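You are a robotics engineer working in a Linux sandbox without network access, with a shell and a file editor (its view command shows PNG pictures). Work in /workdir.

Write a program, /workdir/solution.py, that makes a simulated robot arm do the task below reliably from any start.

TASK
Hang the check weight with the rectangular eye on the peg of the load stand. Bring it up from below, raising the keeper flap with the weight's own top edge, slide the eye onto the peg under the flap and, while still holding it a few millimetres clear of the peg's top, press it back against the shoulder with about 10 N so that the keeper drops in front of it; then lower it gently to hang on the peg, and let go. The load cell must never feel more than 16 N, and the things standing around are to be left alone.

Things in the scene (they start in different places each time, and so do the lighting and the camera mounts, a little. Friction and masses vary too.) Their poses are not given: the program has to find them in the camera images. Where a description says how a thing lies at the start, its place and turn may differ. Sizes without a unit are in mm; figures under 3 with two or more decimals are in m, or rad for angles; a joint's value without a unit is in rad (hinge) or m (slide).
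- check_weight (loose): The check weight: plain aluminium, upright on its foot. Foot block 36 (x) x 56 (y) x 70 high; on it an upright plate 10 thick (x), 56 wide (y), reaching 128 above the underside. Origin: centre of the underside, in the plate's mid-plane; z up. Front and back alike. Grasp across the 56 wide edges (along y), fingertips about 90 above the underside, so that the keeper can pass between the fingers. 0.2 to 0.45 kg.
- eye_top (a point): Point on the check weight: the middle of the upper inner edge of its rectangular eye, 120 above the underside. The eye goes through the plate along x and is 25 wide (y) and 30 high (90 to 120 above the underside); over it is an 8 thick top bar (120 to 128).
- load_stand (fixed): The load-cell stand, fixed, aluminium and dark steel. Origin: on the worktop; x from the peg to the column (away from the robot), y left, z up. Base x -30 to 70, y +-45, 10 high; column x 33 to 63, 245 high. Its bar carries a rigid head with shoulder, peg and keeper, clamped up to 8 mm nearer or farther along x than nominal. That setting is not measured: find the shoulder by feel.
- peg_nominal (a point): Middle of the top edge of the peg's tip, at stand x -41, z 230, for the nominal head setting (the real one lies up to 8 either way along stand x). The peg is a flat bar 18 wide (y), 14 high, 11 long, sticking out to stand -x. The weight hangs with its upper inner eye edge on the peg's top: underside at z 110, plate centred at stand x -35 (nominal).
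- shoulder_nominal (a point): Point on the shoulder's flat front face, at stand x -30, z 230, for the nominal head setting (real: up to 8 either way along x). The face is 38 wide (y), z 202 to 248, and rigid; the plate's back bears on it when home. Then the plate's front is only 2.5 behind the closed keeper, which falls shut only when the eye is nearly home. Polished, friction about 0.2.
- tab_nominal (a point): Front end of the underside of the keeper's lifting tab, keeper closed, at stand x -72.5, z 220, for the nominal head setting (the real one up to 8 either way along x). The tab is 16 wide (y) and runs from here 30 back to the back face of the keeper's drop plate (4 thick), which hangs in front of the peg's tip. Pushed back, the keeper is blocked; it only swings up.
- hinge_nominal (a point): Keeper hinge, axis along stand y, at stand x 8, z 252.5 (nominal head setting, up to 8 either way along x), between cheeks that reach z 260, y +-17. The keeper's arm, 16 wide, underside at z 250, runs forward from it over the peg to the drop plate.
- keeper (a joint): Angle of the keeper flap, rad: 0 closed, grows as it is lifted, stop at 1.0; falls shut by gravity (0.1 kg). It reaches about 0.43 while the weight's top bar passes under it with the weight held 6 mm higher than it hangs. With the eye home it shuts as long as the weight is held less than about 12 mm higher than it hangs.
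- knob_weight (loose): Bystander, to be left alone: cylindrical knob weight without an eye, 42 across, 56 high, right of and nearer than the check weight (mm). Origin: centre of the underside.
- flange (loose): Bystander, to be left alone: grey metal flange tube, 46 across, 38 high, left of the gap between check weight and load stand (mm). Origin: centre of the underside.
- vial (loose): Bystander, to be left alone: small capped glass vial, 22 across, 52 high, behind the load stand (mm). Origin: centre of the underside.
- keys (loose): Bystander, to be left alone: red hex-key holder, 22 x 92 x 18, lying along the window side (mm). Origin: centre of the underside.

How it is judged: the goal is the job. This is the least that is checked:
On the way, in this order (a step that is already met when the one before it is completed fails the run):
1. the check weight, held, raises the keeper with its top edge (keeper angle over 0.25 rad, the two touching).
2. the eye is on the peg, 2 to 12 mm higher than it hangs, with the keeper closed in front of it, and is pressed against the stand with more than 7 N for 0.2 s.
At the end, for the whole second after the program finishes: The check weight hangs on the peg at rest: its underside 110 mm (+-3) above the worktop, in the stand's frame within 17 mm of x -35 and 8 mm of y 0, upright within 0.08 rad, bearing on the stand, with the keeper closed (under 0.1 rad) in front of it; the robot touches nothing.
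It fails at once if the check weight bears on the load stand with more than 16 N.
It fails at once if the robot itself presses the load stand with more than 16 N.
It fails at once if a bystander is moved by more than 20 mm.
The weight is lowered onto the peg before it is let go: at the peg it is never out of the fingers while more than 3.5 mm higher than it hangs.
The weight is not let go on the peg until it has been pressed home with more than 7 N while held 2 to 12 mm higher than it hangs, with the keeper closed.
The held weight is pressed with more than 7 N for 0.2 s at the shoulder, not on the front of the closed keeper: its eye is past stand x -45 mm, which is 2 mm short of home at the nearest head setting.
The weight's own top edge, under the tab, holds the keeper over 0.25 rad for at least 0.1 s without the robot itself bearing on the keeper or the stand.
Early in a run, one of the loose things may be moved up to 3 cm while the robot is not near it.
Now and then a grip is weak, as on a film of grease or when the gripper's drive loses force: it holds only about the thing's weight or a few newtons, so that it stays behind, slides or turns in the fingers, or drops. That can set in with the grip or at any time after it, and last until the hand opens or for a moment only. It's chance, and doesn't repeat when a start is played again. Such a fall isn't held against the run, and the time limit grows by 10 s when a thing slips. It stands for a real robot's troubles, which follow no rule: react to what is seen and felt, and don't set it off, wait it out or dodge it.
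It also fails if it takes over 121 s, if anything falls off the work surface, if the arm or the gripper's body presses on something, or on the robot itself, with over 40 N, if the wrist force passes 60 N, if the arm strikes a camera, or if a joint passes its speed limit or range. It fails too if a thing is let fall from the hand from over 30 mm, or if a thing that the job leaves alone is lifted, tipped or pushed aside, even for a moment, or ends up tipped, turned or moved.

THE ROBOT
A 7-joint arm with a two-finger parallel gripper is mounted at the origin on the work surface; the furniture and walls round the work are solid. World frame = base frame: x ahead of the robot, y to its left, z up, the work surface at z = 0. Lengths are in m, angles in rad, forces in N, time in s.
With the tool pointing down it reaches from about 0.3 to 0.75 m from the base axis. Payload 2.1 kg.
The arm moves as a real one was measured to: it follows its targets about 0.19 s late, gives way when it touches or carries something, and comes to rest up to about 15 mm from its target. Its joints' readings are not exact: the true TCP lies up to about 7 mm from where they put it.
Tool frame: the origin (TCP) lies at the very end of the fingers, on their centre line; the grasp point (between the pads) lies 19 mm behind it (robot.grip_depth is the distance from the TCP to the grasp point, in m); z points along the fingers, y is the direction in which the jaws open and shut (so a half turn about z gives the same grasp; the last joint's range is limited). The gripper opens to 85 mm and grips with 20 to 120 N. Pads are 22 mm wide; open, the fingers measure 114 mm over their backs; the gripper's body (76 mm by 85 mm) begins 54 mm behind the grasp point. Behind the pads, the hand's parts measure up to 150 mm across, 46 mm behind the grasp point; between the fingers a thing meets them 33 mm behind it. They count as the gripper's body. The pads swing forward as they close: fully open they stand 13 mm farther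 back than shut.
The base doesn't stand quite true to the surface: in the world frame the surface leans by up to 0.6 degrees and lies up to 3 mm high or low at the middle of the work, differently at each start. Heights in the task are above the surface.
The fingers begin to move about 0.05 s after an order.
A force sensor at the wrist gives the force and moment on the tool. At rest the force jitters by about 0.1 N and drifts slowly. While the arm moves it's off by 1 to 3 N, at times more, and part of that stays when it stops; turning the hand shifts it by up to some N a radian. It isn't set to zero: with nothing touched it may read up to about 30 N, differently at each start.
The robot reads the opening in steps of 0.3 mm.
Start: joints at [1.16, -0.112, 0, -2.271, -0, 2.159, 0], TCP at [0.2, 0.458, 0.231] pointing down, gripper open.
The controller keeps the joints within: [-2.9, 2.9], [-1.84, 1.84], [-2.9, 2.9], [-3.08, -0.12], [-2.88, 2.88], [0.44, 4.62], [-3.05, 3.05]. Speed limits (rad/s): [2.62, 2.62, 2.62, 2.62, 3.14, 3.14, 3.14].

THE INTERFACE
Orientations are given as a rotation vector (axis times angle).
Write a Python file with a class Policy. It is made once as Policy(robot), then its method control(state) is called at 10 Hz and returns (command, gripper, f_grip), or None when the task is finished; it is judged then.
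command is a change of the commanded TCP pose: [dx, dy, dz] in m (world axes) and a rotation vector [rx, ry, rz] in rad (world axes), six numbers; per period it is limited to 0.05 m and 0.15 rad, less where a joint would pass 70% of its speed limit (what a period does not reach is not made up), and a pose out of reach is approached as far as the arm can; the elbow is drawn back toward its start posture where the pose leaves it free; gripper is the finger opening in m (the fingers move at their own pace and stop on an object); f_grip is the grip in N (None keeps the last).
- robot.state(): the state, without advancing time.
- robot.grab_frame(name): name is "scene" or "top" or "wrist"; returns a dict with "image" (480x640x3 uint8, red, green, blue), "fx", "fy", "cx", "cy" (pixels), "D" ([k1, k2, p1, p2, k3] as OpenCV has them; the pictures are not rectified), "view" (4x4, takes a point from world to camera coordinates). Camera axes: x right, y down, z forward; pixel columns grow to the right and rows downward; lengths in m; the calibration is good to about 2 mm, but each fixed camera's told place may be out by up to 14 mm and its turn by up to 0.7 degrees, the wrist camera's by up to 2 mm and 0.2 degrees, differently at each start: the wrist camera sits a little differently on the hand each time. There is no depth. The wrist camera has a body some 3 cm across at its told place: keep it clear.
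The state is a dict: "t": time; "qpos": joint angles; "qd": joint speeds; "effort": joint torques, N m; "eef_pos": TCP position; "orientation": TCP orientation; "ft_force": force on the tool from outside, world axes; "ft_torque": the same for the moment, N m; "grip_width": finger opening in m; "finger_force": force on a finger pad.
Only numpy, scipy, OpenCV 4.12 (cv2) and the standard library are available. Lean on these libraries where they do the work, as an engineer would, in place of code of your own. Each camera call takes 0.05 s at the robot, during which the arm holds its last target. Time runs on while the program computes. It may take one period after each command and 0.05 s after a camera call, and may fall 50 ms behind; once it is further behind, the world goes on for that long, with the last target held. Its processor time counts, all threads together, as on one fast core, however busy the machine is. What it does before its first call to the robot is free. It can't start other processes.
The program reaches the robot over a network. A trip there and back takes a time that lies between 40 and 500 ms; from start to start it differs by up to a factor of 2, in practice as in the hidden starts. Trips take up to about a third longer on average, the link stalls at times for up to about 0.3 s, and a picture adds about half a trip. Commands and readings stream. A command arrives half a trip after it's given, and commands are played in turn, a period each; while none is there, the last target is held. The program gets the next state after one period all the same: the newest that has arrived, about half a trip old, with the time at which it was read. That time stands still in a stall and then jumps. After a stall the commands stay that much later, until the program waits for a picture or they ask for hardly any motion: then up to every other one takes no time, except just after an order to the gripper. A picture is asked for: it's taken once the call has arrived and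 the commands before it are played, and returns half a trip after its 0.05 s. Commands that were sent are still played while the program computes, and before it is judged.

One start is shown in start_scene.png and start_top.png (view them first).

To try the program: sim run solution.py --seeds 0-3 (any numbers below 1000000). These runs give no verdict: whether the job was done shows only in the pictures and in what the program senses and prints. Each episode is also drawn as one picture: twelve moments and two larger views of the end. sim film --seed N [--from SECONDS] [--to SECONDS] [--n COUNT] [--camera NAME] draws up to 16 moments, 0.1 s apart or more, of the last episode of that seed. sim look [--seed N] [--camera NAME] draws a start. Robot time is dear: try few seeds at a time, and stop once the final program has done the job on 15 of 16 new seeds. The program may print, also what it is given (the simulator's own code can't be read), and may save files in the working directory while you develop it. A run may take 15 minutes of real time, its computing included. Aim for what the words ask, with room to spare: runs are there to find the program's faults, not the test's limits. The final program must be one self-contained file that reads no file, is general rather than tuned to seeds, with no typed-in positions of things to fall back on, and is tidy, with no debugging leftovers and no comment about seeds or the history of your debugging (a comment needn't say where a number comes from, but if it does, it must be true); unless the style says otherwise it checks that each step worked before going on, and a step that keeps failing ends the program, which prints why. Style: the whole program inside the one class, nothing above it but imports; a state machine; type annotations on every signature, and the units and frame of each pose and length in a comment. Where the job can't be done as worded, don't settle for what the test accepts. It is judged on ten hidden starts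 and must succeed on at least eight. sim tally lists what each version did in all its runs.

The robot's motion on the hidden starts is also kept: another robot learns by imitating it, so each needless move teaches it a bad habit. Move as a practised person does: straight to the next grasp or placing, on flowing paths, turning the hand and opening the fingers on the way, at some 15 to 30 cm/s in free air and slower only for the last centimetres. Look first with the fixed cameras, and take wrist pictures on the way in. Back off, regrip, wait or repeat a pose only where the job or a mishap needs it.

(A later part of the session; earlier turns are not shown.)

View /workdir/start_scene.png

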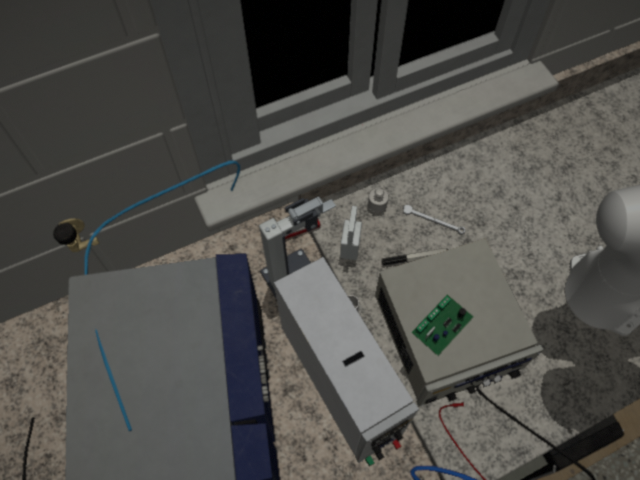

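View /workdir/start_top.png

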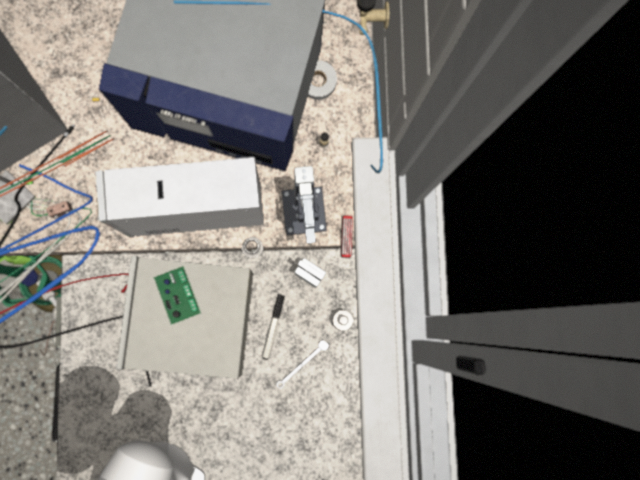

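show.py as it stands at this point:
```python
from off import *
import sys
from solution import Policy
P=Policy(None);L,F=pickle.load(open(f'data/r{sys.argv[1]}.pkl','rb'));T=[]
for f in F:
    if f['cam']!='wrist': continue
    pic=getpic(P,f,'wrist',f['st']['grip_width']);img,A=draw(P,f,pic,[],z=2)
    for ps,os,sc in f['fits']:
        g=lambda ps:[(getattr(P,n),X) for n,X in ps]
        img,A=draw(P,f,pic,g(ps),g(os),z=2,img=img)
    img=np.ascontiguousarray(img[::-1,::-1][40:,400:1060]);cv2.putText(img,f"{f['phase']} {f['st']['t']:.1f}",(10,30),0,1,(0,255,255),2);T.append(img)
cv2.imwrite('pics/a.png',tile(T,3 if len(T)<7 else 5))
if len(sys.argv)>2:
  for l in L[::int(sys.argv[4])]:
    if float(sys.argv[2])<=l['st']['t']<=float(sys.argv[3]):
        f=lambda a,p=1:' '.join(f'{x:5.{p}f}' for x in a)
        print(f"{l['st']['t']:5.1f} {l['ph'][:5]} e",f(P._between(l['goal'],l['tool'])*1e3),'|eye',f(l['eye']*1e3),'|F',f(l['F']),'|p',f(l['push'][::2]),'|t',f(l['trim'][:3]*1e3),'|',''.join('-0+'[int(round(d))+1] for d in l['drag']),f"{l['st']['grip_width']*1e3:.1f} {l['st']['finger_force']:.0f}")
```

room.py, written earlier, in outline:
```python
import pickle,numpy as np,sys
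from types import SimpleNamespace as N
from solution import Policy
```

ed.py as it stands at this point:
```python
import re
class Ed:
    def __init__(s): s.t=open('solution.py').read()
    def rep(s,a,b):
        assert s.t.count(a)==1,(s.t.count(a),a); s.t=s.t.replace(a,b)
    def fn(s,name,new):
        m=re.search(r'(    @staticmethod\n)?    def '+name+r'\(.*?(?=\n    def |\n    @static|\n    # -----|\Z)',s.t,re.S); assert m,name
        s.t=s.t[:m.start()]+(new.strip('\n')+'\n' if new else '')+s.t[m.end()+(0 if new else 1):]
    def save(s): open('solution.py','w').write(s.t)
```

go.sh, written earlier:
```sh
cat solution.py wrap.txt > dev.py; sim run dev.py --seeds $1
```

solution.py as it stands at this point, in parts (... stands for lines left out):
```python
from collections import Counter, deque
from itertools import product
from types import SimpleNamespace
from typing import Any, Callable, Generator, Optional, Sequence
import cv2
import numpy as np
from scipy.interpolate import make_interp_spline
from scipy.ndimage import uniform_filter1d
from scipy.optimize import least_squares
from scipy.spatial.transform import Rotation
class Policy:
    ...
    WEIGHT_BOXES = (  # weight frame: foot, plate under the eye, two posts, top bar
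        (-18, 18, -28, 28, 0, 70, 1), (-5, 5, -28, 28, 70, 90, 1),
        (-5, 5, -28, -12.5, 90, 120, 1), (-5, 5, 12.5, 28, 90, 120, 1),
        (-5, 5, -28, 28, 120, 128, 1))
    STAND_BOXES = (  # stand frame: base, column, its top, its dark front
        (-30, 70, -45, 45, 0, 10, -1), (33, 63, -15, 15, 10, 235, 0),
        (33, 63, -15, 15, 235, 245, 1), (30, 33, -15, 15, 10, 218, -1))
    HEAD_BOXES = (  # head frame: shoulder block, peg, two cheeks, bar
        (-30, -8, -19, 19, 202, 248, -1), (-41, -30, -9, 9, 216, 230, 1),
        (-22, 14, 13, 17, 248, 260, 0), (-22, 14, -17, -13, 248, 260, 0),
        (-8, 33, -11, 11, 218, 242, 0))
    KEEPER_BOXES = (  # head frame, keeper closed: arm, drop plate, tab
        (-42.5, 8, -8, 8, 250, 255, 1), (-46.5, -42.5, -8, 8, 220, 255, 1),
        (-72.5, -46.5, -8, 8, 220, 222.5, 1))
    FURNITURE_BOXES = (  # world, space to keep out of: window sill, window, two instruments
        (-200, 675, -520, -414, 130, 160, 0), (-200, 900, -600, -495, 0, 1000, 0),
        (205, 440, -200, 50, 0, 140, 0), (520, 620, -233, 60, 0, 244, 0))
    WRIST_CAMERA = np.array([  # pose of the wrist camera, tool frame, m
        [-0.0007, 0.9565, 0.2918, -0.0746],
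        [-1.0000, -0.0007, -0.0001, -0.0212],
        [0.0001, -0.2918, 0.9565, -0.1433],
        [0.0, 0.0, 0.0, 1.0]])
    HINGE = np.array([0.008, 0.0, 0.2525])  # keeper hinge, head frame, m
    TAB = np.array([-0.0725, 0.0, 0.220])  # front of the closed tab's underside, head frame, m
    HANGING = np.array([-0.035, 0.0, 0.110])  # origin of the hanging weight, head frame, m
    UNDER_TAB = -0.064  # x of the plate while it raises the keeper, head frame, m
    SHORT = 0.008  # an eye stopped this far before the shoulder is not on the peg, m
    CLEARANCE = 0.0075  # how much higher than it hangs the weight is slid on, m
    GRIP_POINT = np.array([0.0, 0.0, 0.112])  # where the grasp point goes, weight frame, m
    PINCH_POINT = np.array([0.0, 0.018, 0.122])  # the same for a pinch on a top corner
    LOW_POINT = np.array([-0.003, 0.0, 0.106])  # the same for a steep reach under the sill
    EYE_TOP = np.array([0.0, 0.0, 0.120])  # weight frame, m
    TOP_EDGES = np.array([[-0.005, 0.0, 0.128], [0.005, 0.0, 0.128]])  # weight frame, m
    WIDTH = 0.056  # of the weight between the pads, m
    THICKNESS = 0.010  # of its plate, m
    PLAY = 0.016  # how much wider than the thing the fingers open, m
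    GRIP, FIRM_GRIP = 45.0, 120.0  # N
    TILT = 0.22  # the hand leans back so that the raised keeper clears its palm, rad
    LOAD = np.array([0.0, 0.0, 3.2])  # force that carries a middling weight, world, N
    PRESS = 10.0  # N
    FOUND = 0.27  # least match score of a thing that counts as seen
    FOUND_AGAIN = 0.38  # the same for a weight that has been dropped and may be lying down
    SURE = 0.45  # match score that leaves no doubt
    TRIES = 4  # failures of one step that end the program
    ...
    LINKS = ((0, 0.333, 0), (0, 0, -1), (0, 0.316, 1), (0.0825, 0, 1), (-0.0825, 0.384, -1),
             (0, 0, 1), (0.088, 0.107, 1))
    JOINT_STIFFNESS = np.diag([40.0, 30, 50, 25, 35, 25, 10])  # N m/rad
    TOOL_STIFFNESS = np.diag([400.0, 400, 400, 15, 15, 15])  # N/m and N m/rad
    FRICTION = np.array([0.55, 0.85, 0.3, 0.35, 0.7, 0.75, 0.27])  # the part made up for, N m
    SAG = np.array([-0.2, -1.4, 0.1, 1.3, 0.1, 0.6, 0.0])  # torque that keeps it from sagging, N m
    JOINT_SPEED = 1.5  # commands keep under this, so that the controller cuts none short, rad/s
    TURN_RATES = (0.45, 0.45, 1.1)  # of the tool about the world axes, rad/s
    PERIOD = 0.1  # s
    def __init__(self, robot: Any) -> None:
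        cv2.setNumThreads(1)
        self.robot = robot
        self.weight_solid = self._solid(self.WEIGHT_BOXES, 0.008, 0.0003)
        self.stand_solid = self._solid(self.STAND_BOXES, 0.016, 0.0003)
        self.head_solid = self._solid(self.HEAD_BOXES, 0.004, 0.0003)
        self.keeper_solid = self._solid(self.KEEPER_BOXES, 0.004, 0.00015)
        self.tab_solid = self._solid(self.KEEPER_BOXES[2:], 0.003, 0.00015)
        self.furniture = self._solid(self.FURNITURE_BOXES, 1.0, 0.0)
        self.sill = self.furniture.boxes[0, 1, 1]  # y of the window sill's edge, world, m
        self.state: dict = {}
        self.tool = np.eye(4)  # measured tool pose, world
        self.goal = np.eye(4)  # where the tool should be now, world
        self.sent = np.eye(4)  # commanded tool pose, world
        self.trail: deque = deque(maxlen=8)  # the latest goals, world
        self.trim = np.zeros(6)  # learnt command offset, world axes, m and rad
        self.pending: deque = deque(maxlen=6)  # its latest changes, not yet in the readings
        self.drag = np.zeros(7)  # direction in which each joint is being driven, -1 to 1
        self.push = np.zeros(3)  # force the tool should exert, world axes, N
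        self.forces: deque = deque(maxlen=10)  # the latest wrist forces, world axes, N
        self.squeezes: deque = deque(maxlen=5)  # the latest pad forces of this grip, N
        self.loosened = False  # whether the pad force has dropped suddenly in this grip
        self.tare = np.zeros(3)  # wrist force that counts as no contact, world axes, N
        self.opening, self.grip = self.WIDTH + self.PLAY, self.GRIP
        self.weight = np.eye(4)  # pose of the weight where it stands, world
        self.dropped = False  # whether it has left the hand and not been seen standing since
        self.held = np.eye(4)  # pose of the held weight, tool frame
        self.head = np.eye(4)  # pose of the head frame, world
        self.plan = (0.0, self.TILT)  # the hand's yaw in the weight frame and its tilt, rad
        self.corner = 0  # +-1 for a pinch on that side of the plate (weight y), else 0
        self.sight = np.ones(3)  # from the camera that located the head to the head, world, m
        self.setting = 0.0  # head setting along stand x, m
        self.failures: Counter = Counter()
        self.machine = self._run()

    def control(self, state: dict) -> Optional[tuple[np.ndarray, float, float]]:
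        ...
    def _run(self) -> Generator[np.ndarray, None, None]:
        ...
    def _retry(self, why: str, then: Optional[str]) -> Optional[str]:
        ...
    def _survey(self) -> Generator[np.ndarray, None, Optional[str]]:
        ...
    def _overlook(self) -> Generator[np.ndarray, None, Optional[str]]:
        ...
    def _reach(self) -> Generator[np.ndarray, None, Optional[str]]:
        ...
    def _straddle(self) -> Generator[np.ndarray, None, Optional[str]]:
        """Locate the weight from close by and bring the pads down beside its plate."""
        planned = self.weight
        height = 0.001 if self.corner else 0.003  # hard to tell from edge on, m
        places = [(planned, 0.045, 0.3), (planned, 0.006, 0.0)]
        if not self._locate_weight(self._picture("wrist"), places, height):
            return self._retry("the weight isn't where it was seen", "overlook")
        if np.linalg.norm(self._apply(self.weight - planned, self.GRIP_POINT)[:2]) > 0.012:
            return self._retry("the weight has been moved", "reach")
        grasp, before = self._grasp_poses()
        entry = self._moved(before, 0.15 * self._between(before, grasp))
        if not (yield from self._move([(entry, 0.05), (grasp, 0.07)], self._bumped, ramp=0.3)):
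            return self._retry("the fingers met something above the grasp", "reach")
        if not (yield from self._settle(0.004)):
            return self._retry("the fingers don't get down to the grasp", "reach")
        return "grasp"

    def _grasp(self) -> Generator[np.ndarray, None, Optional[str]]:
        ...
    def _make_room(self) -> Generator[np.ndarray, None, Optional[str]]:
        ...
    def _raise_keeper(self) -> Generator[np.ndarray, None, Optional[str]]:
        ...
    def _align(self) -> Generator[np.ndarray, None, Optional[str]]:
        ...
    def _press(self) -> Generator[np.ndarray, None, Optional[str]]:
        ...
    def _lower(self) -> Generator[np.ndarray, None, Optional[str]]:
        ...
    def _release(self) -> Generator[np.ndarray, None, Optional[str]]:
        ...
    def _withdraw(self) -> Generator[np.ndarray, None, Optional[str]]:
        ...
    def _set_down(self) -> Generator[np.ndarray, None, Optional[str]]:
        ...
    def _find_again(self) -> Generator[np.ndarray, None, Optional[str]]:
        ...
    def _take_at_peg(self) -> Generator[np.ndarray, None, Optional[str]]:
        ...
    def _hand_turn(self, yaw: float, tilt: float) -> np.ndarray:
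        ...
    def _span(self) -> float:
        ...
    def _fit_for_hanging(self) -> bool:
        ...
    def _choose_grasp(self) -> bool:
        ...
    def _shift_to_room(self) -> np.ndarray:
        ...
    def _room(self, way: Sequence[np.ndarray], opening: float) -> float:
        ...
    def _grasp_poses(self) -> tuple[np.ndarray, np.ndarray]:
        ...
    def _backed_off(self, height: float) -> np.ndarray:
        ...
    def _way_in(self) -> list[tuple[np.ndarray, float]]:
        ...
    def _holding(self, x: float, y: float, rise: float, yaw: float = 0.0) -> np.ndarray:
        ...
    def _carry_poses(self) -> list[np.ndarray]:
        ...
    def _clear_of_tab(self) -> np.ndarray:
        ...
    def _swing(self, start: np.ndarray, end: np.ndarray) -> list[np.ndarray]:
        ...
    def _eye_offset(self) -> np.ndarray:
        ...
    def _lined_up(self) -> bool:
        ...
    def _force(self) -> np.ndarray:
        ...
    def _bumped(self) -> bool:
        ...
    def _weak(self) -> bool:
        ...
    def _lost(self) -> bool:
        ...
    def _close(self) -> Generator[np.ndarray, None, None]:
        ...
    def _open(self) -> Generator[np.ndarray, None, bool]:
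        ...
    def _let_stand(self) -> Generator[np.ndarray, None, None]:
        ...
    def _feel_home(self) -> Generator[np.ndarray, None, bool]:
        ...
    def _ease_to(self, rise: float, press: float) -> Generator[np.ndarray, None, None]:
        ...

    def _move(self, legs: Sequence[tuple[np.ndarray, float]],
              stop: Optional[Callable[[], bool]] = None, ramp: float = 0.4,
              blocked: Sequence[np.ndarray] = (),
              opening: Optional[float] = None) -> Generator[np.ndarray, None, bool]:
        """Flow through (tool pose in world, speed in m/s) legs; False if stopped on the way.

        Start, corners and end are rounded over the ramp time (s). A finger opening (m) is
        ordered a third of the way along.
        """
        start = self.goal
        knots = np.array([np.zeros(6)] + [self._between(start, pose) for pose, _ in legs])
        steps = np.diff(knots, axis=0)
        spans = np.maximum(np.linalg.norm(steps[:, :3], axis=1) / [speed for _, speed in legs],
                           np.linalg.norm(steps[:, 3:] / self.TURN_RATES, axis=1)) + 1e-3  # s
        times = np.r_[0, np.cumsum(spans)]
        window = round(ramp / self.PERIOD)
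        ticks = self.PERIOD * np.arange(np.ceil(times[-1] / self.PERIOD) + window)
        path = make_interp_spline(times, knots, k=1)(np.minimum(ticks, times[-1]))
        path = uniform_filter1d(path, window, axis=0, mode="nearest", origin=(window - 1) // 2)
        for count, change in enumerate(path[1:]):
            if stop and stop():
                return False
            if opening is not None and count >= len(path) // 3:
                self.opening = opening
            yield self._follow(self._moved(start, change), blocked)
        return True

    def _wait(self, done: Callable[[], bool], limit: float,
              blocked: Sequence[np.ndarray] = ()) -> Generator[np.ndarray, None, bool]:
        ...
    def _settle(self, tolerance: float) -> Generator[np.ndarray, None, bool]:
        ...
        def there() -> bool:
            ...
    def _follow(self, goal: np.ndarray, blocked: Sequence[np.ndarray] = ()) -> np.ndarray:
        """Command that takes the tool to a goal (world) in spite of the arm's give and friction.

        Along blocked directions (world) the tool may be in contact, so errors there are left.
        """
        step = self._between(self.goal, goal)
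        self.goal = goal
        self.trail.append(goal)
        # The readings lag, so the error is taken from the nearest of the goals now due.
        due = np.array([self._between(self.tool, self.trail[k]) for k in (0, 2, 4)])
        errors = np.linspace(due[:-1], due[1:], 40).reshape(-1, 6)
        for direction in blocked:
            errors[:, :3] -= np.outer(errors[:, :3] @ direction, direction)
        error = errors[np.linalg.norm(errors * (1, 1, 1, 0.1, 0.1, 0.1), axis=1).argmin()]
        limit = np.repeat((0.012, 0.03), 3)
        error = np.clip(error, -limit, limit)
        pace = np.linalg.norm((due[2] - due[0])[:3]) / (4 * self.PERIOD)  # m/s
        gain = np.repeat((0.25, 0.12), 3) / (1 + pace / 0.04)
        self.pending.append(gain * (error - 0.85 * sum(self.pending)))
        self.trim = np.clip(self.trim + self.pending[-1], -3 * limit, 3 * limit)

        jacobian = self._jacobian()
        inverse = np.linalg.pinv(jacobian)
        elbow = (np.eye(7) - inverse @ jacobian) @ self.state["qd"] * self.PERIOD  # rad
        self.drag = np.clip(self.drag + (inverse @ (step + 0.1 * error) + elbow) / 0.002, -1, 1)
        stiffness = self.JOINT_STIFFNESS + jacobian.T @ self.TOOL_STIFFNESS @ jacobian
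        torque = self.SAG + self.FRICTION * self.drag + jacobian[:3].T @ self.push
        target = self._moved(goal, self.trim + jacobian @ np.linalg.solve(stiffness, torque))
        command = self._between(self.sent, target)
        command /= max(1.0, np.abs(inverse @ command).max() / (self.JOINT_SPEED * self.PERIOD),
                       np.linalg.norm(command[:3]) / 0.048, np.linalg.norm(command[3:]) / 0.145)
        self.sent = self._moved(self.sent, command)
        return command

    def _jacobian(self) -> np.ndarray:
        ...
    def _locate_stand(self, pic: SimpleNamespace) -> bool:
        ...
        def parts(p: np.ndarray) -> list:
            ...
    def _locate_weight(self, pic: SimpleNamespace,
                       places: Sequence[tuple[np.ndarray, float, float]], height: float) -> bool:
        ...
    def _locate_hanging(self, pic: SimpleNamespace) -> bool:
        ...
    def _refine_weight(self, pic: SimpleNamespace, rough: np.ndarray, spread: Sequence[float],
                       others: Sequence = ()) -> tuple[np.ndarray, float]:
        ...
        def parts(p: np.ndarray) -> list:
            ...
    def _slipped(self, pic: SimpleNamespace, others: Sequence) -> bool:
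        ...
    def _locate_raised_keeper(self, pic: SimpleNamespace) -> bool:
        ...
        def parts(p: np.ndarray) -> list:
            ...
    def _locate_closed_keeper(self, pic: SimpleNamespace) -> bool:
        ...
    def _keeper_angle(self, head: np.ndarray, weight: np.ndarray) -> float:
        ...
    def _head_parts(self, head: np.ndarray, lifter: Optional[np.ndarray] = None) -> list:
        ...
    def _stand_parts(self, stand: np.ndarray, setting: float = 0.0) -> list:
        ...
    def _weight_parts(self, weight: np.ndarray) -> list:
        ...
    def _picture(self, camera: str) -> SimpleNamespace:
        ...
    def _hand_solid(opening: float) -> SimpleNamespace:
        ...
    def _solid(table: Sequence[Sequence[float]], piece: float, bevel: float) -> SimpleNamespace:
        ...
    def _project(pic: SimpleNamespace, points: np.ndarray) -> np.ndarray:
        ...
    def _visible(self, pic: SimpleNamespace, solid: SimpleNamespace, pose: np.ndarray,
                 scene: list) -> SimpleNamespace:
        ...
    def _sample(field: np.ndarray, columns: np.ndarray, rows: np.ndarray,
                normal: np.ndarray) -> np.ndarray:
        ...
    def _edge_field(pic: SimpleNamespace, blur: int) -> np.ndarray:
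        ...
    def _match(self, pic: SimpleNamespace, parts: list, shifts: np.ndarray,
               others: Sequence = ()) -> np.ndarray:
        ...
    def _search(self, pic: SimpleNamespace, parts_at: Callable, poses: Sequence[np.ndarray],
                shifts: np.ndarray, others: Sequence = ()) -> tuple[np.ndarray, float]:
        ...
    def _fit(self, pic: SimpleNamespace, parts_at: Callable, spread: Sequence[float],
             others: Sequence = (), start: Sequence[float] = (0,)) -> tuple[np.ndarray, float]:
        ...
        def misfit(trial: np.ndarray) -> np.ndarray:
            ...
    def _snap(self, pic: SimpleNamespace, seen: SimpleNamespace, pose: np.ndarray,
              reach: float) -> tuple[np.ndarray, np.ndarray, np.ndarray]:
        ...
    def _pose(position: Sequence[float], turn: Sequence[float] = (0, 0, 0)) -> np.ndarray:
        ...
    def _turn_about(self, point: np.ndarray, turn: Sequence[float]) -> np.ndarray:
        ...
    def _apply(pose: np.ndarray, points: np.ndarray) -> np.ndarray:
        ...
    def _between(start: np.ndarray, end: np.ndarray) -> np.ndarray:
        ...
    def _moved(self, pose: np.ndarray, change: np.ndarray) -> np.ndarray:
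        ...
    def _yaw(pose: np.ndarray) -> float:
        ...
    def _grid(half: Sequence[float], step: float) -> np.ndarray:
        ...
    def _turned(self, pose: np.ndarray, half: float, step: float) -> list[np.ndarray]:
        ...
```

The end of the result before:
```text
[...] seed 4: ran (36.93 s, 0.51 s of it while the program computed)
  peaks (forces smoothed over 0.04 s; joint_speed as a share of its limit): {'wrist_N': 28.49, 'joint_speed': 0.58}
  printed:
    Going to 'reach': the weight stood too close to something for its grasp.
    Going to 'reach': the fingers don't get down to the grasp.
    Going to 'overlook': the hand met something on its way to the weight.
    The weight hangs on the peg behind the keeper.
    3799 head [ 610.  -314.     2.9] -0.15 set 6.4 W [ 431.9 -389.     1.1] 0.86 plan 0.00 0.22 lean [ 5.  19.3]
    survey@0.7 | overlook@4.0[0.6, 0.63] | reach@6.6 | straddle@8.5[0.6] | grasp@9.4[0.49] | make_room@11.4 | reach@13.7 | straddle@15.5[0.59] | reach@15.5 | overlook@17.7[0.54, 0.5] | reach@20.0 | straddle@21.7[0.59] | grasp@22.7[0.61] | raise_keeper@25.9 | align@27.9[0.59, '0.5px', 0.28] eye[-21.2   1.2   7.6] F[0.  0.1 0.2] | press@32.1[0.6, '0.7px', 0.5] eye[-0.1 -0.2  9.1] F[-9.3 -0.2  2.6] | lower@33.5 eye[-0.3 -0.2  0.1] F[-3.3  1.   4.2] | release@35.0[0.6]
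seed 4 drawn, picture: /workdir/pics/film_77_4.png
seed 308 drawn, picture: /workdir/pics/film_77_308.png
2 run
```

```bash
cd /workdir && python3 show.py 3799 13.5 16.3 1 | cut -c1-160; python3 - <<'EOF'
import sys;sys.path.insert(0,'/workdir')
from room import *
import cv2
L,F=pickle.load(open('data/r3799.pkl','rb'))
for f in F: print(f['phase'],np.round(f['weight'][:3,3]*1e3),round(P._yaw(f['weight']),2))
P.head=F[3]['head']
r=[l for l in L if 14.9<l['st']['t']<16]
for l in r:
    f=l['st']['ft_force']-r[0]['st']['ft_force'];m=l['st']['ft_torque']-r[0]['st']['ft_torque'];R=l['tool'][:3,:3]
    print(round(l['st']['t'],1),np.round(l['tool'][:3,3]*1e3),np.round(f,1),'tool',np.round(f@R,1),np.round(m@R,2),detail([l['tool']]*2,.072))
a=cv2.imread('/workdir/pics/a.png');cv2.imwrite('/workdir/pics/a.png',cv2.resize(a[:1840],None,fx=.5,fy=.5))
EOF
```

View /workdir/pics/a.png

```text
 13.5 reach e -17.9  18.1   1.5  -2.0 -226.9 -1073.0 |eye -151.8 -45.6 -74.5 |F  -8.6   1.2  -3.7 |p   0.0   0.0 |t   4.7   2.2  -2.7 | ++-++-- 72.0 0
 13.6 reach e -17.5  17.5   1.4  -0.9 -212.0 -1013.6 |eye -151.2 -45.3 -74.7 |F  -9.2   1.6  -3.6 |p   0.0   0.0 |t   5.9   1.2  -2.9 | ++0++-- 72.0 0
 13.7 strad e -15.4  18.2   1.8   2.6 -198.9 -956.7 |eye -150.5 -44.5 -74.6 |F  -9.0   0.9  -3.5 |p   0.0   0.0 |t   7.5  -0.7  -3.1 | -++++-- 72.0 0
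 14.3 strad e  -4.6  14.6   7.7  33.0 -134.1 -588.6 |eye -141.3 -43.0 -71.0 |F  -8.9  -0.5  -3.7 |p   0.0   0.0 |t   7.9  -2.4  -4.4 | -+0++-- 72.0 0
 14.4 strad e  -3.0  12.5  10.1  16.9 -123.0 -575.1 |eye -140.9 -45.1 -72.8 |F  -8.5  -0.3  -3.2 |p   0.0   0.0 |t   8.5  -3.5  -5.0 | -++++-- 72.0 0
 14.5 strad e  -3.8  11.5  14.8  10.5 -118.0 -570.7 |eye -141.3 -45.5 -74.2 |F  -8.8  -0.2  -3.1 |p   0.0   0.0 |t   8.9  -4.5  -5.2 | -++++-- 72.0 0
 14.6 strad e  -5.0  11.5  21.1  11.2 -114.9 -556.7 |eye -141.8 -44.3 -74.8 |F  -9.4  -0.2  -3.2 |p   0.0   0.0 |t   9.2  -5.6  -5.6 | -++++-- 72.0 0
 14.7 strad e  -4.5  13.3  28.6  22.1 -108.3 -497.3 |eye -141.0 -40.7 -74.0 |F  -9.5   0.7  -4.0 |p   0.0   0.0 |t   9.6  -6.5  -5.7 | -++++-- 72.0 0
 14.8 strad e  -3.7  10.6  37.2  24.7 -98.0 -423.8 |eye -139.5 -41.2 -72.4 |F  -9.3  -0.8  -3.4 |p   0.0   0.0 |t   9.9  -7.3  -6.0 | -++++0- 72.0 0
 14.9 strad e  -3.1   5.7  44.2  21.2 -82.9 -344.6 |eye -137.8 -44.0 -71.7 |F  -8.4  -0.7  -3.3 |p   0.0   0.0 |t  10.0  -7.7  -6.5 | -+++++- 72.0 0
 15.0 strad e  -2.6   2.0  47.2  17.2 -69.6 -286.0 |eye -136.7 -46.2 -72.7 |F  -9.4  -0.9  -2.9 |p   0.0   0.0 |t   9.8  -7.9  -7.0 | -+++++- 72.0 0
 15.1 strad e  -0.9  -2.5  44.2  10.8 -47.6 -200.5 |eye -134.8 -49.0 -77.4 |F  -8.9  -0.9  -3.1 |p   0.0   0.0 |t   9.3  -7.8  -7.4 | -0++-+0 72.0 0
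 15.2 strad e   0.9  -4.5  38.3   6.4 -31.7 -137.4 |eye -133.2 -49.9 -83.6 |F  -8.8  -1.3  -3.1 |p   0.0   0.0 |t   8.8  -7.6  -7.9 | --++-++ 72.0 0
 15.3 strad e   3.5  -6.6  29.9  -0.7 -17.7 -72.3 |eye -130.8 -50.7 -92.2 |F  -8.2  -1.3  -2.7 |p   0.0   0.0 |t   8.1  -7.1  -8.2 | --+--++ 72.0 0
 15.4 strad e   8.8  -6.4  25.3   3.1 -11.3 -18.2 |eye -126.2 -49.1 -96.9 |F -12.4  -0.1  11.8 |p   0.0   0.0 |t   6.9  -6.6  -8.8 | --+--++ 72.0 7
 15.5 overl e  15.1  -7.8  22.8   1.3 -19.0   5.1 |eye -120.4 -49.7 -96.8 |F -15.4   0.4  20.5 |p   0.0   0.0 |t   5.6  -5.8 -10.2 | --+--++ 72.0 12
 15.6 overl e  18.1  -7.6  17.8   2.9 -21.7  12.6 |eye -118.1 -49.9 -96.8 |F -15.4   1.3  21.6 |p   0.0   0.0 |t   4.0  -4.6 -11.8 | --+--++ 72.0 12
 15.7 overl e  19.4  -6.1  10.5   5.0 -21.4  21.3 |eye -118.0 -49.4 -96.8 |F -13.3  -0.5  18.0 |p   0.0   0.0 |t   2.4  -3.4 -13.7 | --+---+ 72.0 10
 15.8 overl e  20.6  -4.3   0.5   8.3 -22.2  26.5 |eye -118.3 -49.1 -97.0 |F -10.9  -1.2  17.0 |p   0.0   0.0 |t   1.1  -2.5 -15.1 | --+---+ 72.0 10
 15.9 overl e  22.4  -2.4 -11.8   9.7 -22.7  31.1 |eye -118.3 -48.9 -97.0 |F -10.3  -1.0  16.4 |p   0.0   0.0 |t   0.1  -2.1 -16.1 | --+---+ 72.0 9
 16.0 overl e  24.3  -0.2 -26.5   9.0 -20.7  32.5 |eye -118.4 -48.9 -97.0 |F  -9.6  -0.9  14.9 |p   0.0   0.0 |t  -0.5  -1.9 -16.6 | --+---+ 72.0 9
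 16.1 overl e  26.0   2.0 -41.2   6.9 -14.9  32.9 |eye -118.8 -48.9 -97.1 |F  -7.7  -0.8  11.0 |p   0.0   0.0 |t  -1.1  -1.9 -16.1 | --+---+ 72.0 7
 16.2 overl e  23.9   4.4 -58.5   5.9   0.2  36.2 |eye -122.8 -49.2 -100.0 |F  -8.1  -1.6  -2.9 |p   0.0   0.0 |t  -1.6  -1.8 -15.8 | --+---+ 72.0 0
survey [0. 0. 0.] 0.0
overlook [ 396. -369.    0.] 0.85
straddle [ 432. -389.    1.] 0.86
grasp [ 431. -388.    3.] 0.86
straddle [ 433. -337.   -2.] 0.86
overlook [ 425. -341.    5.] 0.86
straddle [ 436. -344.    1.] 0.79
grasp [ 434. -346.    3.] 0.8
align [ 436. -344.    2.] 0.8
press [ 436. -344.    2.] 0.8
release [ 436. -344.    2.] 0.8
14.9 [ 425. -331.  148.] [0. 0. 0.] tool [0. 0. 0.] [0. 0. 0.] []
15.0 [ 426. -334.  147.] [-1.  -0.1  0.4] tool [-0.8 -0.5 -0.6] [-0.04 -0.   -0.  ] []
15.1 [ 428. -338.  143.] [-0.5 -0.1  0.2] tool [-0.4 -0.2 -0.3] [-0.09  0.   -0.02] []
15.2 [ 429. -340.  137.] [-0.5 -0.6  0.3] tool [-0.6  0.1 -0.4] [-0.11  0.02 -0.02] []
15.3 [ 432. -342.  129.] [ 0.2 -0.6  0.6] tool [-0.1  0.6 -0.6] [-0.12  0.03 -0.03] []
15.4 [ 437. -342.  124.] [-3.7  1.5 15. ] tool [  1.8  -3.5 -15.1] [1.59 0.57 0.02] []
15.5 [ 443. -344.  124.] [-6.6  2.7 23.8] tool [  2.9  -6.2 -23.8] [2.59 0.97 0.08] []
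15.6 [ 446. -344.  124.] [-6.5  3.6 24.8] tool [  4.   -6.7 -24.7] [2.65 1.25 0.14] []
15.7 [ 446. -344.  124.] [-4.6  1.4 21.3] tool [  2.9  -4.  -21.3] [1.79 1.02 0.1 ] []
15.8 [ 446. -344.  124.] [-2.4  0.3 20.3] tool [  3.2  -1.7 -20.1] [1.03 1.1  0.1 ] []
15.9 [ 446. -344.  124.] [-1.8  0.4 19.7] tool [  3.6  -1.3 -19.4] [0.95 1.2  0.13] []
```

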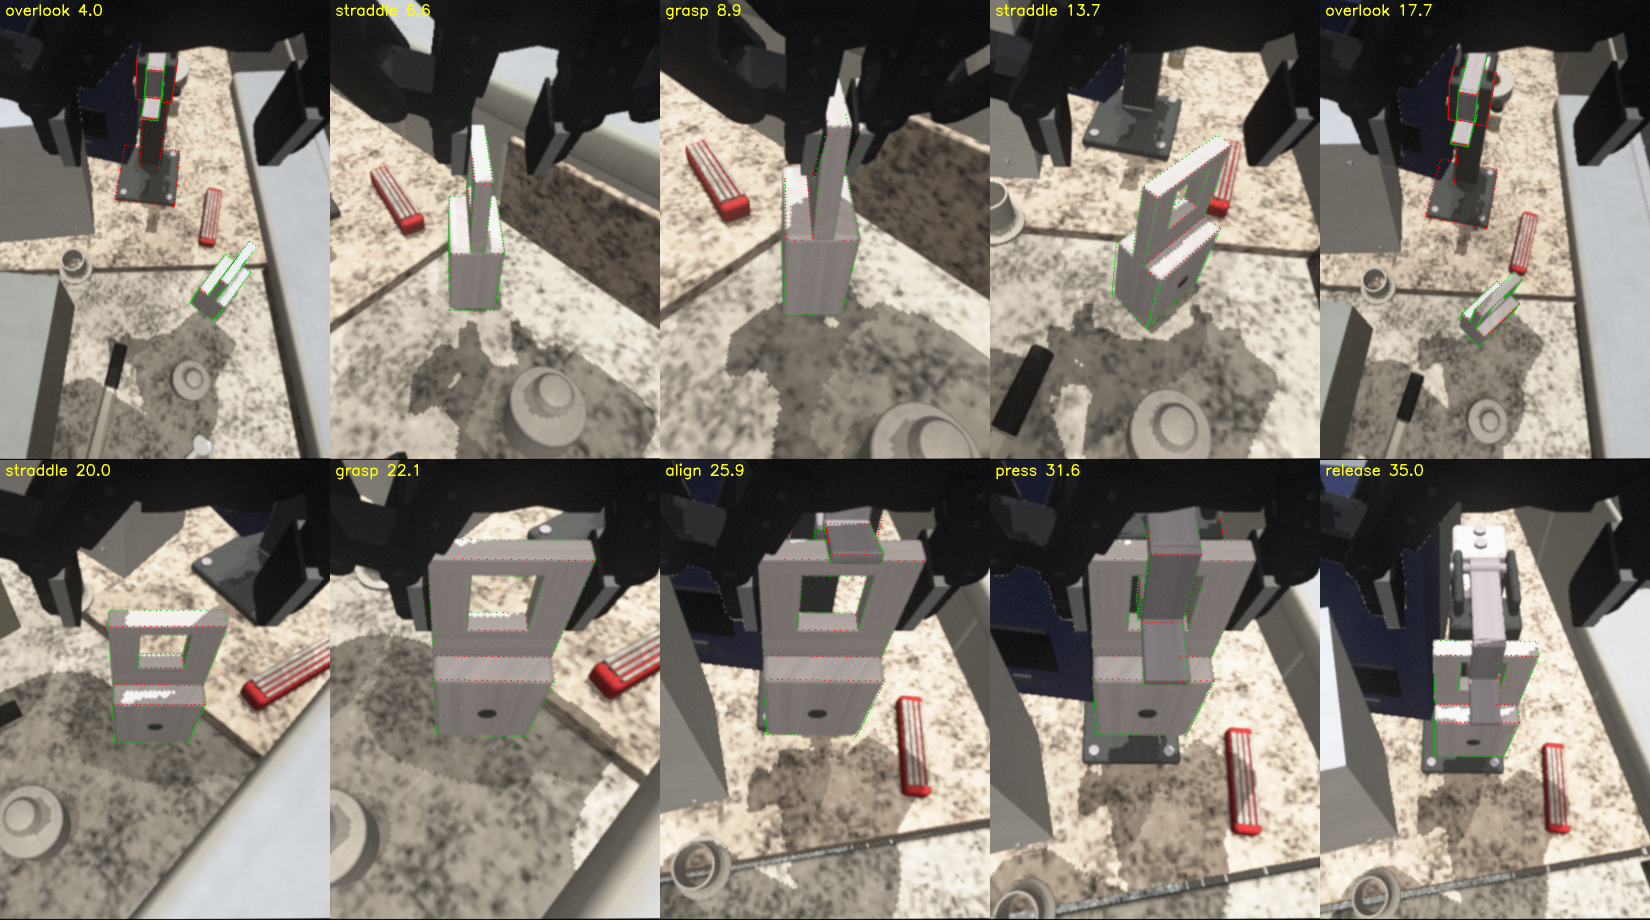

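```bash
cd /workdir && grep -c "self.excess" solution.py; cat > e21.py <<'EOF'
from ed import *
e=Ed()
e.rep('''        for count, change in enumerate(path[1:]):
            if stop and stop():
                return False
            if opening is not None and count >= len(path) // 3:
                self.opening = opening
            yield self._follow(self._moved(start, change), blocked)
''','''        course, clock = make_interp_spline(ticks, path, k=1), 0.0
        while clock < ticks[-1] - 1e-6 or self.excess > 1:
            if stop and stop():
                return False
            clock = min(clock + self.PERIOD / self.excess, ticks[-1])
            if opening is not None and clock > ticks[-1] / 3 + self.PERIOD:
                self.opening = opening
            yield self._follow(self._moved(start, course(clock)), blocked)
''')
e.rep('''        Start, corners and end are rounded over the ramp time (s). A finger opening (m) is
        ordered a third of the way along.''','''        Start, corners and end are rounded over the ramp time (s), and the pace drops where the
        joints can't keep up. A finger opening (m) is ordered a third of the way along.''')
e.rep('''        command /= max(1.0, np.abs(inverse @ command).max() / (self.JOINT_SPEED * self.PERIOD),
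                       np.linalg.norm(command[:3]) / 0.048, np.linalg.norm(command[3:]) / 0.145)
''','''        self.excess = max(1.0, np.abs(inverse @ command).max() / (self.JOINT_SPEED * self.PERIOD),
                          np.linalg.norm(command[:3]) / 0.048, np.linalg.norm(command[3:]) / 0.145)
        command /= self.excess
''')
e.rep('''        self.trail: deque''','''        self.excess = 1.0  # factor by which the latest command had to be cut short
        self.trail: deque''')
e.rep('''        if not (yield from self._move([(entry, 0.05), (grasp, 0.07)], self._bumped, ramp=0.3)):
            return self._retry("the fingers met something above the grasp", "reach")
        if not (yield from self._settle(0.004)):
            return self._retry("the fingers don't get down to the grasp", "reach")
        return "grasp"
''','''        if ((yield from self._move([(entry, 0.05), (grasp, 0.07)], self._bumped, ramp=0.3))
                and (yield from self._settle(0.004))):
            return "grasp"
        self.goal = self.tool
        yield from self._move([(before, 0.1)], ramp=0.2)
        yield from self._wait(lambda: self.tool[2, 3] > entry[2, 3] and not self._bumped(), 2.0)
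        return self._retry("the fingers don't get down to the grasp", "straddle")
''')
e.save()
EOF
python3 e21.py; awk 'length>100{print FNR": "$0}' solution.py; python3 - <<'EOF'
import pickle,numpy as np
L,F=pickle.load(open('/workdir/data/r3799.pkl','rb'))
for l in L:
    if 11.3<l['st']['t']<15.4 and int(l['st']['t']*10)%3==0: print(round(l['st']['t'],1),l['ph'],np.round(l['st']['qpos'],2),np.round(l['st']['qd'],1))
EOF
python3 show.py 9330 25 28 3 | cut -c1-150; sh go.sh 4,201
```

```text
0
11.4 reach [-0.29  0.11 -0.47 -2.64 -0.56  3.23  0.54] [-0.2 -0.   0.2 -0.   0.2  0.1 -0.2]
11.8 reach [-0.3   0.11 -0.45 -2.64 -0.53  3.24  0.5 ] [ 0.  -0.  -0.  -0.   0.1  0.  -0.1]
12.0 reach [-0.11  0.09 -0.64 -2.64 -0.57  3.23  0.54] [ 0.7 -0.2 -0.7 -0.  -0.7 -0.2  0.6]
12.3 reach [-0.07 -0.01 -0.69 -2.66 -0.67  3.14  0.58] [ 0.  -0.4 -0.  -0.1  0.3 -0.2 -0.7]
12.7 reach [-0.03 -0.08 -0.72 -2.69 -0.45  3.12  0.27] [ 0.3 -0.1 -0.2 -0.1  0.9 -0.  -1.1]
12.9 reach [ 0.1  -0.09 -0.81 -2.7  -0.21  3.11 -0.05] [ 0.5 -0.  -0.4 -0.   0.7 -0.1 -1. ]
13.2 reach [ 0.23 -0.11 -0.93 -2.69 -0.03  3.07 -0.34] [ 0.4 -0.1 -0.4  0.1  0.5 -0.2 -0.9]
13.5 reach [ 0.33 -0.12 -1.03 -2.66  0.11  2.99 -0.6 ] [ 0.3 -0.  -0.3  0.2  0.4 -0.3 -0.9]
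14.4 straddle [ 0.51  0.03 -1.22 -2.44  0.53  2.62 -1.44] [ 0.   0.1  0.   0.   0.  -0.  -0.1]
14.7 straddle [ 0.48  0.06 -1.19 -2.42  0.56  2.56 -1.53] [-0.5  0.2  0.4  0.3  0.2 -0.5 -0.8]
15.3 straddle [ 0.11  0.27 -0.87 -2.21  0.58  2.32 -1.94] [-0.5  0.4  0.6  0.3  0.  -0.  -0.6]
 25.0 press e  -4.9  -0.7   0.3   0.5   8.7   2.2 |eye  -4.7  -0.6   7.8 |F  -7.0  -0.4   0.9 |p   9.6   3.2 |t  -0.6  -1.7  -0.6 | --+-++0 55.3 48
 25.3 press e  -4.8  -0.7   0.3   0.8   7.9   2.1 |eye  -4.6  -0.6   7.8 |F  -9.1   0.3   1.8 |p   9.4   3.2 |t  -0.6  -1.5  -0.6 | --+-++0 55.3 49
 26.1 press e  -4.2  -0.9  -0.7   0.8   6.1   1.5 |eye  -0.0  -1.1   2.9 |F  -9.7   0.6   2.5 |p   8.1   3.2 |t  -0.6  -1.3  -0.7 | --+-++0 55.3 49
 26.4 press e  -2.5  -1.0  -2.4   0.8   6.1   1.5 |eye  -0.0  -1.1   2.9 |F  -9.6   0.6   2.6 |p   4.6   3.2 |t  -0.6  -1.0  -0.6 | --+-++0 55.3 49
 26.7 press e  -0.8  -1.2  -4.1  -0.1   4.4   1.2 |eye  -0.2  -1.1   2.9 |F  -6.4   0.7   1.4 |p   1.2   3.2 |t  -0.6  -0.8  -0.6 | --+-++- 55.3 49
 27.0 press e  -0.4  -1.4  -4.6  -1.9   1.3   0.5 |eye  -0.3  -1.2   2.9 |F  -2.7   0.5   0.1 |p   1.6   3.2 |t  -0.6  -0.5  -0.1 | --+-++- 55.3 48
 27.3 press e  -0.5  -2.9  -1.8  -3.4  -4.7  -3.7 |eye  -0.6  -2.8   5.7 |F   0.0  -0.2   0.5 |p   4.0   3.2 |t  -0.6   0.5   0.2 | --+-+0- 55.3 48
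 27.6 press e  -0.3  -3.0   0.2  -4.5  -7.4  -3.8 |eye  -0.5  -2.8   7.6 |F  -2.0  -0.3   0.5 |p   6.4   3.2 |t  -0.6   1.7  -0.2 | --+0+-0 55.3 48
 27.9 press e  -0.2  -2.7   0.2  -4.5  -7.5  -3.4 |eye  -0.4  -2.6   7.6 |F  -4.2  -0.7   0.8 |p   8.8   3.2 |t  -0.6   2.4  -0.0 | --+00-0 55.3 48
seed 4: ran (31.87 s, 0.38 s of it while the program computed)
  peaks (forces smoothed over 0.04 s; joint_speed as a share of its limit): {'wrist_N': 12.51, 'joint_speed': 0.64}
  printed:
    Going to 'reach': the weight stood too close to something for its grasp.
    The weight hangs on the peg behind the keeper.
    3799 head [ 610.  -312.2    7.5] -0.14 set 6.1 W [ 432.3 -391.9    0.9] 0.88 plan 0.00 0.22 lean [ 3.9 12.2]
    survey@0.7 | overlook@3.9[0.51, 0.65] | reach@6.8 | straddle@8.8[0.55] | grasp@9.8[0.43] | make_room@11.5 | reach@14.6 | straddle@16.4[0.62] | grasp@17.4[0.67] | raise_keeper@20.8 | align@22.7[0.57, '0.3px', 0.37] eye[-21.7   0.4   8.4] F[ 0.1 -0.  -0.1] | press@26.7[0.6, '0.6px', 0.45] eye[-0.  -1.4  4.7] F[-9.7  0.   2.2] | lower@28.5 eye[-0.5 -0.4 -1.9] F[-1.9 -0.6  3. ] | release@30.0[0.55]
seed 201: ran (38.78 s, 0.42 s of it while the program computed)
  peaks (forces smoothed over 0.04 s; joint_speed as a share of its limit): {'wrist_N': 11.84, 'joint_speed': 0.42}
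  printed:
    Going to 'reach': the weight has been moved.
    Going to 'reach': the weight stood too close to something for its grasp.
    Going to 'reach': the weight has been moved.
    The weight hangs on the peg behind the keeper.
    4672 head [ 612.2 -310.8   -1.1] 0.04 set 6.1 W [ 336.3 -385.1   -1. ] 0.52 plan 0.00 0.22 lean [1.2 5.8]
    survey@0.8 | overlook@4.1[0.59, 0.55] | reach@6.9 | straddle@6.9[0.61] | reach@8.3 | straddle@11.0[0.61] | grasp@12.4[0.57] | make_room@15.1 | reach@17.7 | straddle@17.7[0.63] | reach@18.9 | straddle@21.1[0.65] | grasp@22.5[0.63] | raise_keeper@26.2 | align@28.5[0.57, '0.3px', 0.28] eye[-16.9   1.2   7.6] F[0.4 0.3 0.1] | press@32.7[0.59, '1.8px', 0.58] eye[-0.1 -0.9  6.2] F[-10.9   0.1   1.7] | lower@34.9 eye[-0.4  0.3  0. ] F[-0.5  0.3  2.5] | release@36.6[0.59]
seed 4 drawn, picture: /workdir/pics/film_79_4.png
seed 201 drawn, picture: /workdir/pics/film_79_201.png
2 run
```

```bash
cd /workdir && python3 show.py 4672 12.3 16 2 | cut -c1-160; python3 - <<'EOF'
import pickle,numpy as np,cv2
L,F=pickle.load(open('/workdir/data/r4672.pkl','rb'))
for f in F: print(f['phase'],np.round(f['weight'][:3,3]*1e3),np.round(f['head'][:3,3]*1e3))
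a=cv2.imread('/workdir/pics/a.png');cv2.imwrite('/workdir/pics/a.png',cv2.resize(a[920:1840],None,fx=.6,fy=.6))
EOF
```

View /workdir/pics/a.png

```text
 12.4 make_ e   2.4  -3.9  -2.0  -2.2  -2.6   0.3 |eye -257.9 -74.5 -111.0 |F   2.7   4.3   1.0 |p   0.0   3.2 |t   2.2  -2.4  -1.6 | 0-+---+ 9.1 46
 12.6 make_ e   2.4 -12.2  -2.3  -2.2  -2.6   0.3 |eye -257.9 -74.5 -111.0 |F   2.7   4.3   0.9 |p   0.0   3.2 |t   1.2  -1.6  -1.0 | +-0---+ 9.1 46
 12.8 make_ e   2.4 -24.3  -6.5  -2.2  -2.6   0.3 |eye -257.9 -74.5 -111.0 |F   2.7   4.3   0.9 |p   0.0   3.2 |t   0.7  -1.2  -0.8 | +-+---+ 9.1 46
 13.0 make_ e   2.6 -39.2 -12.8  -2.3  -2.7   0.8 |eye -257.7 -74.4 -110.9 |F   2.5   3.9  -0.4 |p   0.0   3.2 |t   0.5  -1.1  -0.6 | +-+---+ 9.1 46
 13.2 make_ e   4.6 -53.9 -12.8  -0.8  -2.5   3.1 |eye -255.5 -70.2 -109.8 |F   2.7   3.5  -0.6 |p   0.0   3.2 |t  -0.0  -0.7  -0.5 | +-+--0+ 9.1 46
 13.4 make_ e   5.6 -54.8  -8.4   2.7  -1.2   3.9 |eye -254.0 -59.5 -108.0 |F   2.6   3.8  -0.2 |p   0.0   3.2 |t  -0.8  -0.4  -0.5 | --+--++ 9.1 46
 13.6 make_ e   5.6 -43.3   2.2   4.5   0.5   5.2 |eye -253.5 -47.2 -103.0 |F   2.3   3.4  -0.2 |p   0.0   3.2 |t  -1.5  -0.0  -0.2 | -++--++ 9.1 46
 13.8 make_ e   6.2 -25.3  11.9   4.5  -2.4   5.2 |eye -252.2 -29.2 -96.7 |F   3.0   4.5   0.5 |p   0.0   3.2 |t  -2.3   0.4  -0.2 | -++--++ 9.1 46
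 14.0 make_ e   5.2  -7.6  12.0   5.3  -2.7   6.0 |eye -252.5 -11.6 -96.8 |F   2.2   4.8   0.3 |p   0.0   0.0 |t  -2.5   0.4  -0.3 | -++--++ 9.1 46
 14.2 make_ e  -0.9   1.7   7.3   0.6   2.5   2.5 |eye -258.1  -1.9 -101.5 |F   2.5   3.8  -0.3 |p   0.0   0.0 |t  -2.1   0.2  -0.3 | -++-++0 9.1 46
 14.4 make_ e  -4.5   0.6   3.3  -4.6   3.5  -1.7 |eye -261.7  -2.7 -105.4 |F   2.4   3.5  -0.1 |p   0.0   0.0 |t  -2.0   0.2  -0.3 | -0+-++- 9.1 46
 14.6 make_ e  -5.6   1.1   0.3  -2.8   4.7  -3.3 |eye -262.8  -2.2 -108.5 |F   2.8   4.0   0.0 |p   0.0   0.0 |t  -2.2   0.3  -0.3 | -0+-++- 9.1 46
 14.8 make_ e  -5.7   1.9  -1.5   0.2   4.8  -3.6 |eye -262.8  -1.4 -110.3 |F   2.1   4.3   1.2 |p   0.0   0.0 |t  -2.3   0.3  -0.3 | -0+-++- 9.1 46
 15.0 make_ e  -5.7   1.7  -1.5   0.7   4.1  -4.5 |eye -262.9  -1.7 -110.2 |F   2.2   4.2   2.1 |p   0.0   0.0 |t  -2.2   0.3  -0.3 | -0+-++- 11.8 0
 15.2 reach e  -2.9  -1.9  -8.8   0.4  -1.6  -3.5 |eye -261.8  -2.6 -109.1 |F   2.5   3.9   2.2 |p   0.0   0.0 |t  -0.1  -0.2  -0.0 | +---+-- 22.9 0
 15.4 reach e   0.8  -8.0 -26.4  -0.1  -4.6 -18.1 |eye -261.5  -3.0 -108.8 |F   2.4   3.9   2.2 |p   0.0   0.0 |t   0.9  -0.2   0.1 | +---+-- 22.9 0
 15.6 reach e   2.6  -9.8 -36.8  -2.8 -16.3 -125.5 |eye -261.3  -3.1 -108.6 |F   2.5   3.9   2.2 |p   0.0   0.0 |t   1.2  -0.1   0.2 | +---++- 22.9 0
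 15.8 reach e   2.6  -8.3 -37.5  -5.3 -32.2 -273.1 |eye -260.9  -3.4 -108.0 |F   2.3   4.0   1.8 |p   0.0   0.0 |t   1.4   0.0   0.4 | +---++- 22.9 0
survey [0. 0. 0.] [0. 0. 0.]
overlook [ 332. -362.    0.] [ 604. -296.    0.]
straddle [ 336. -385.   -1.] [ 614. -311.   -2.]
straddle [ 326. -400.   -3.] [ 614. -311.   -2.]
grasp [ 326. -399.   -3.] [ 614. -311.   -2.]
straddle [ 326. -329.   -4.] [ 616. -312.   -4.]
straddle [ 314. -328.   -3.] [ 616. -312.   -4.]
grasp [ 314. -328.   -3.] [ 616. -312.   -4.]
align [ 316. -328.   -3.] [ 615. -312.   -3.]
press [ 316. -328.   -3.] [ 614. -311.   -3.]
release [ 316. -328.   -3.] [ 612. -311.   -1.]
```

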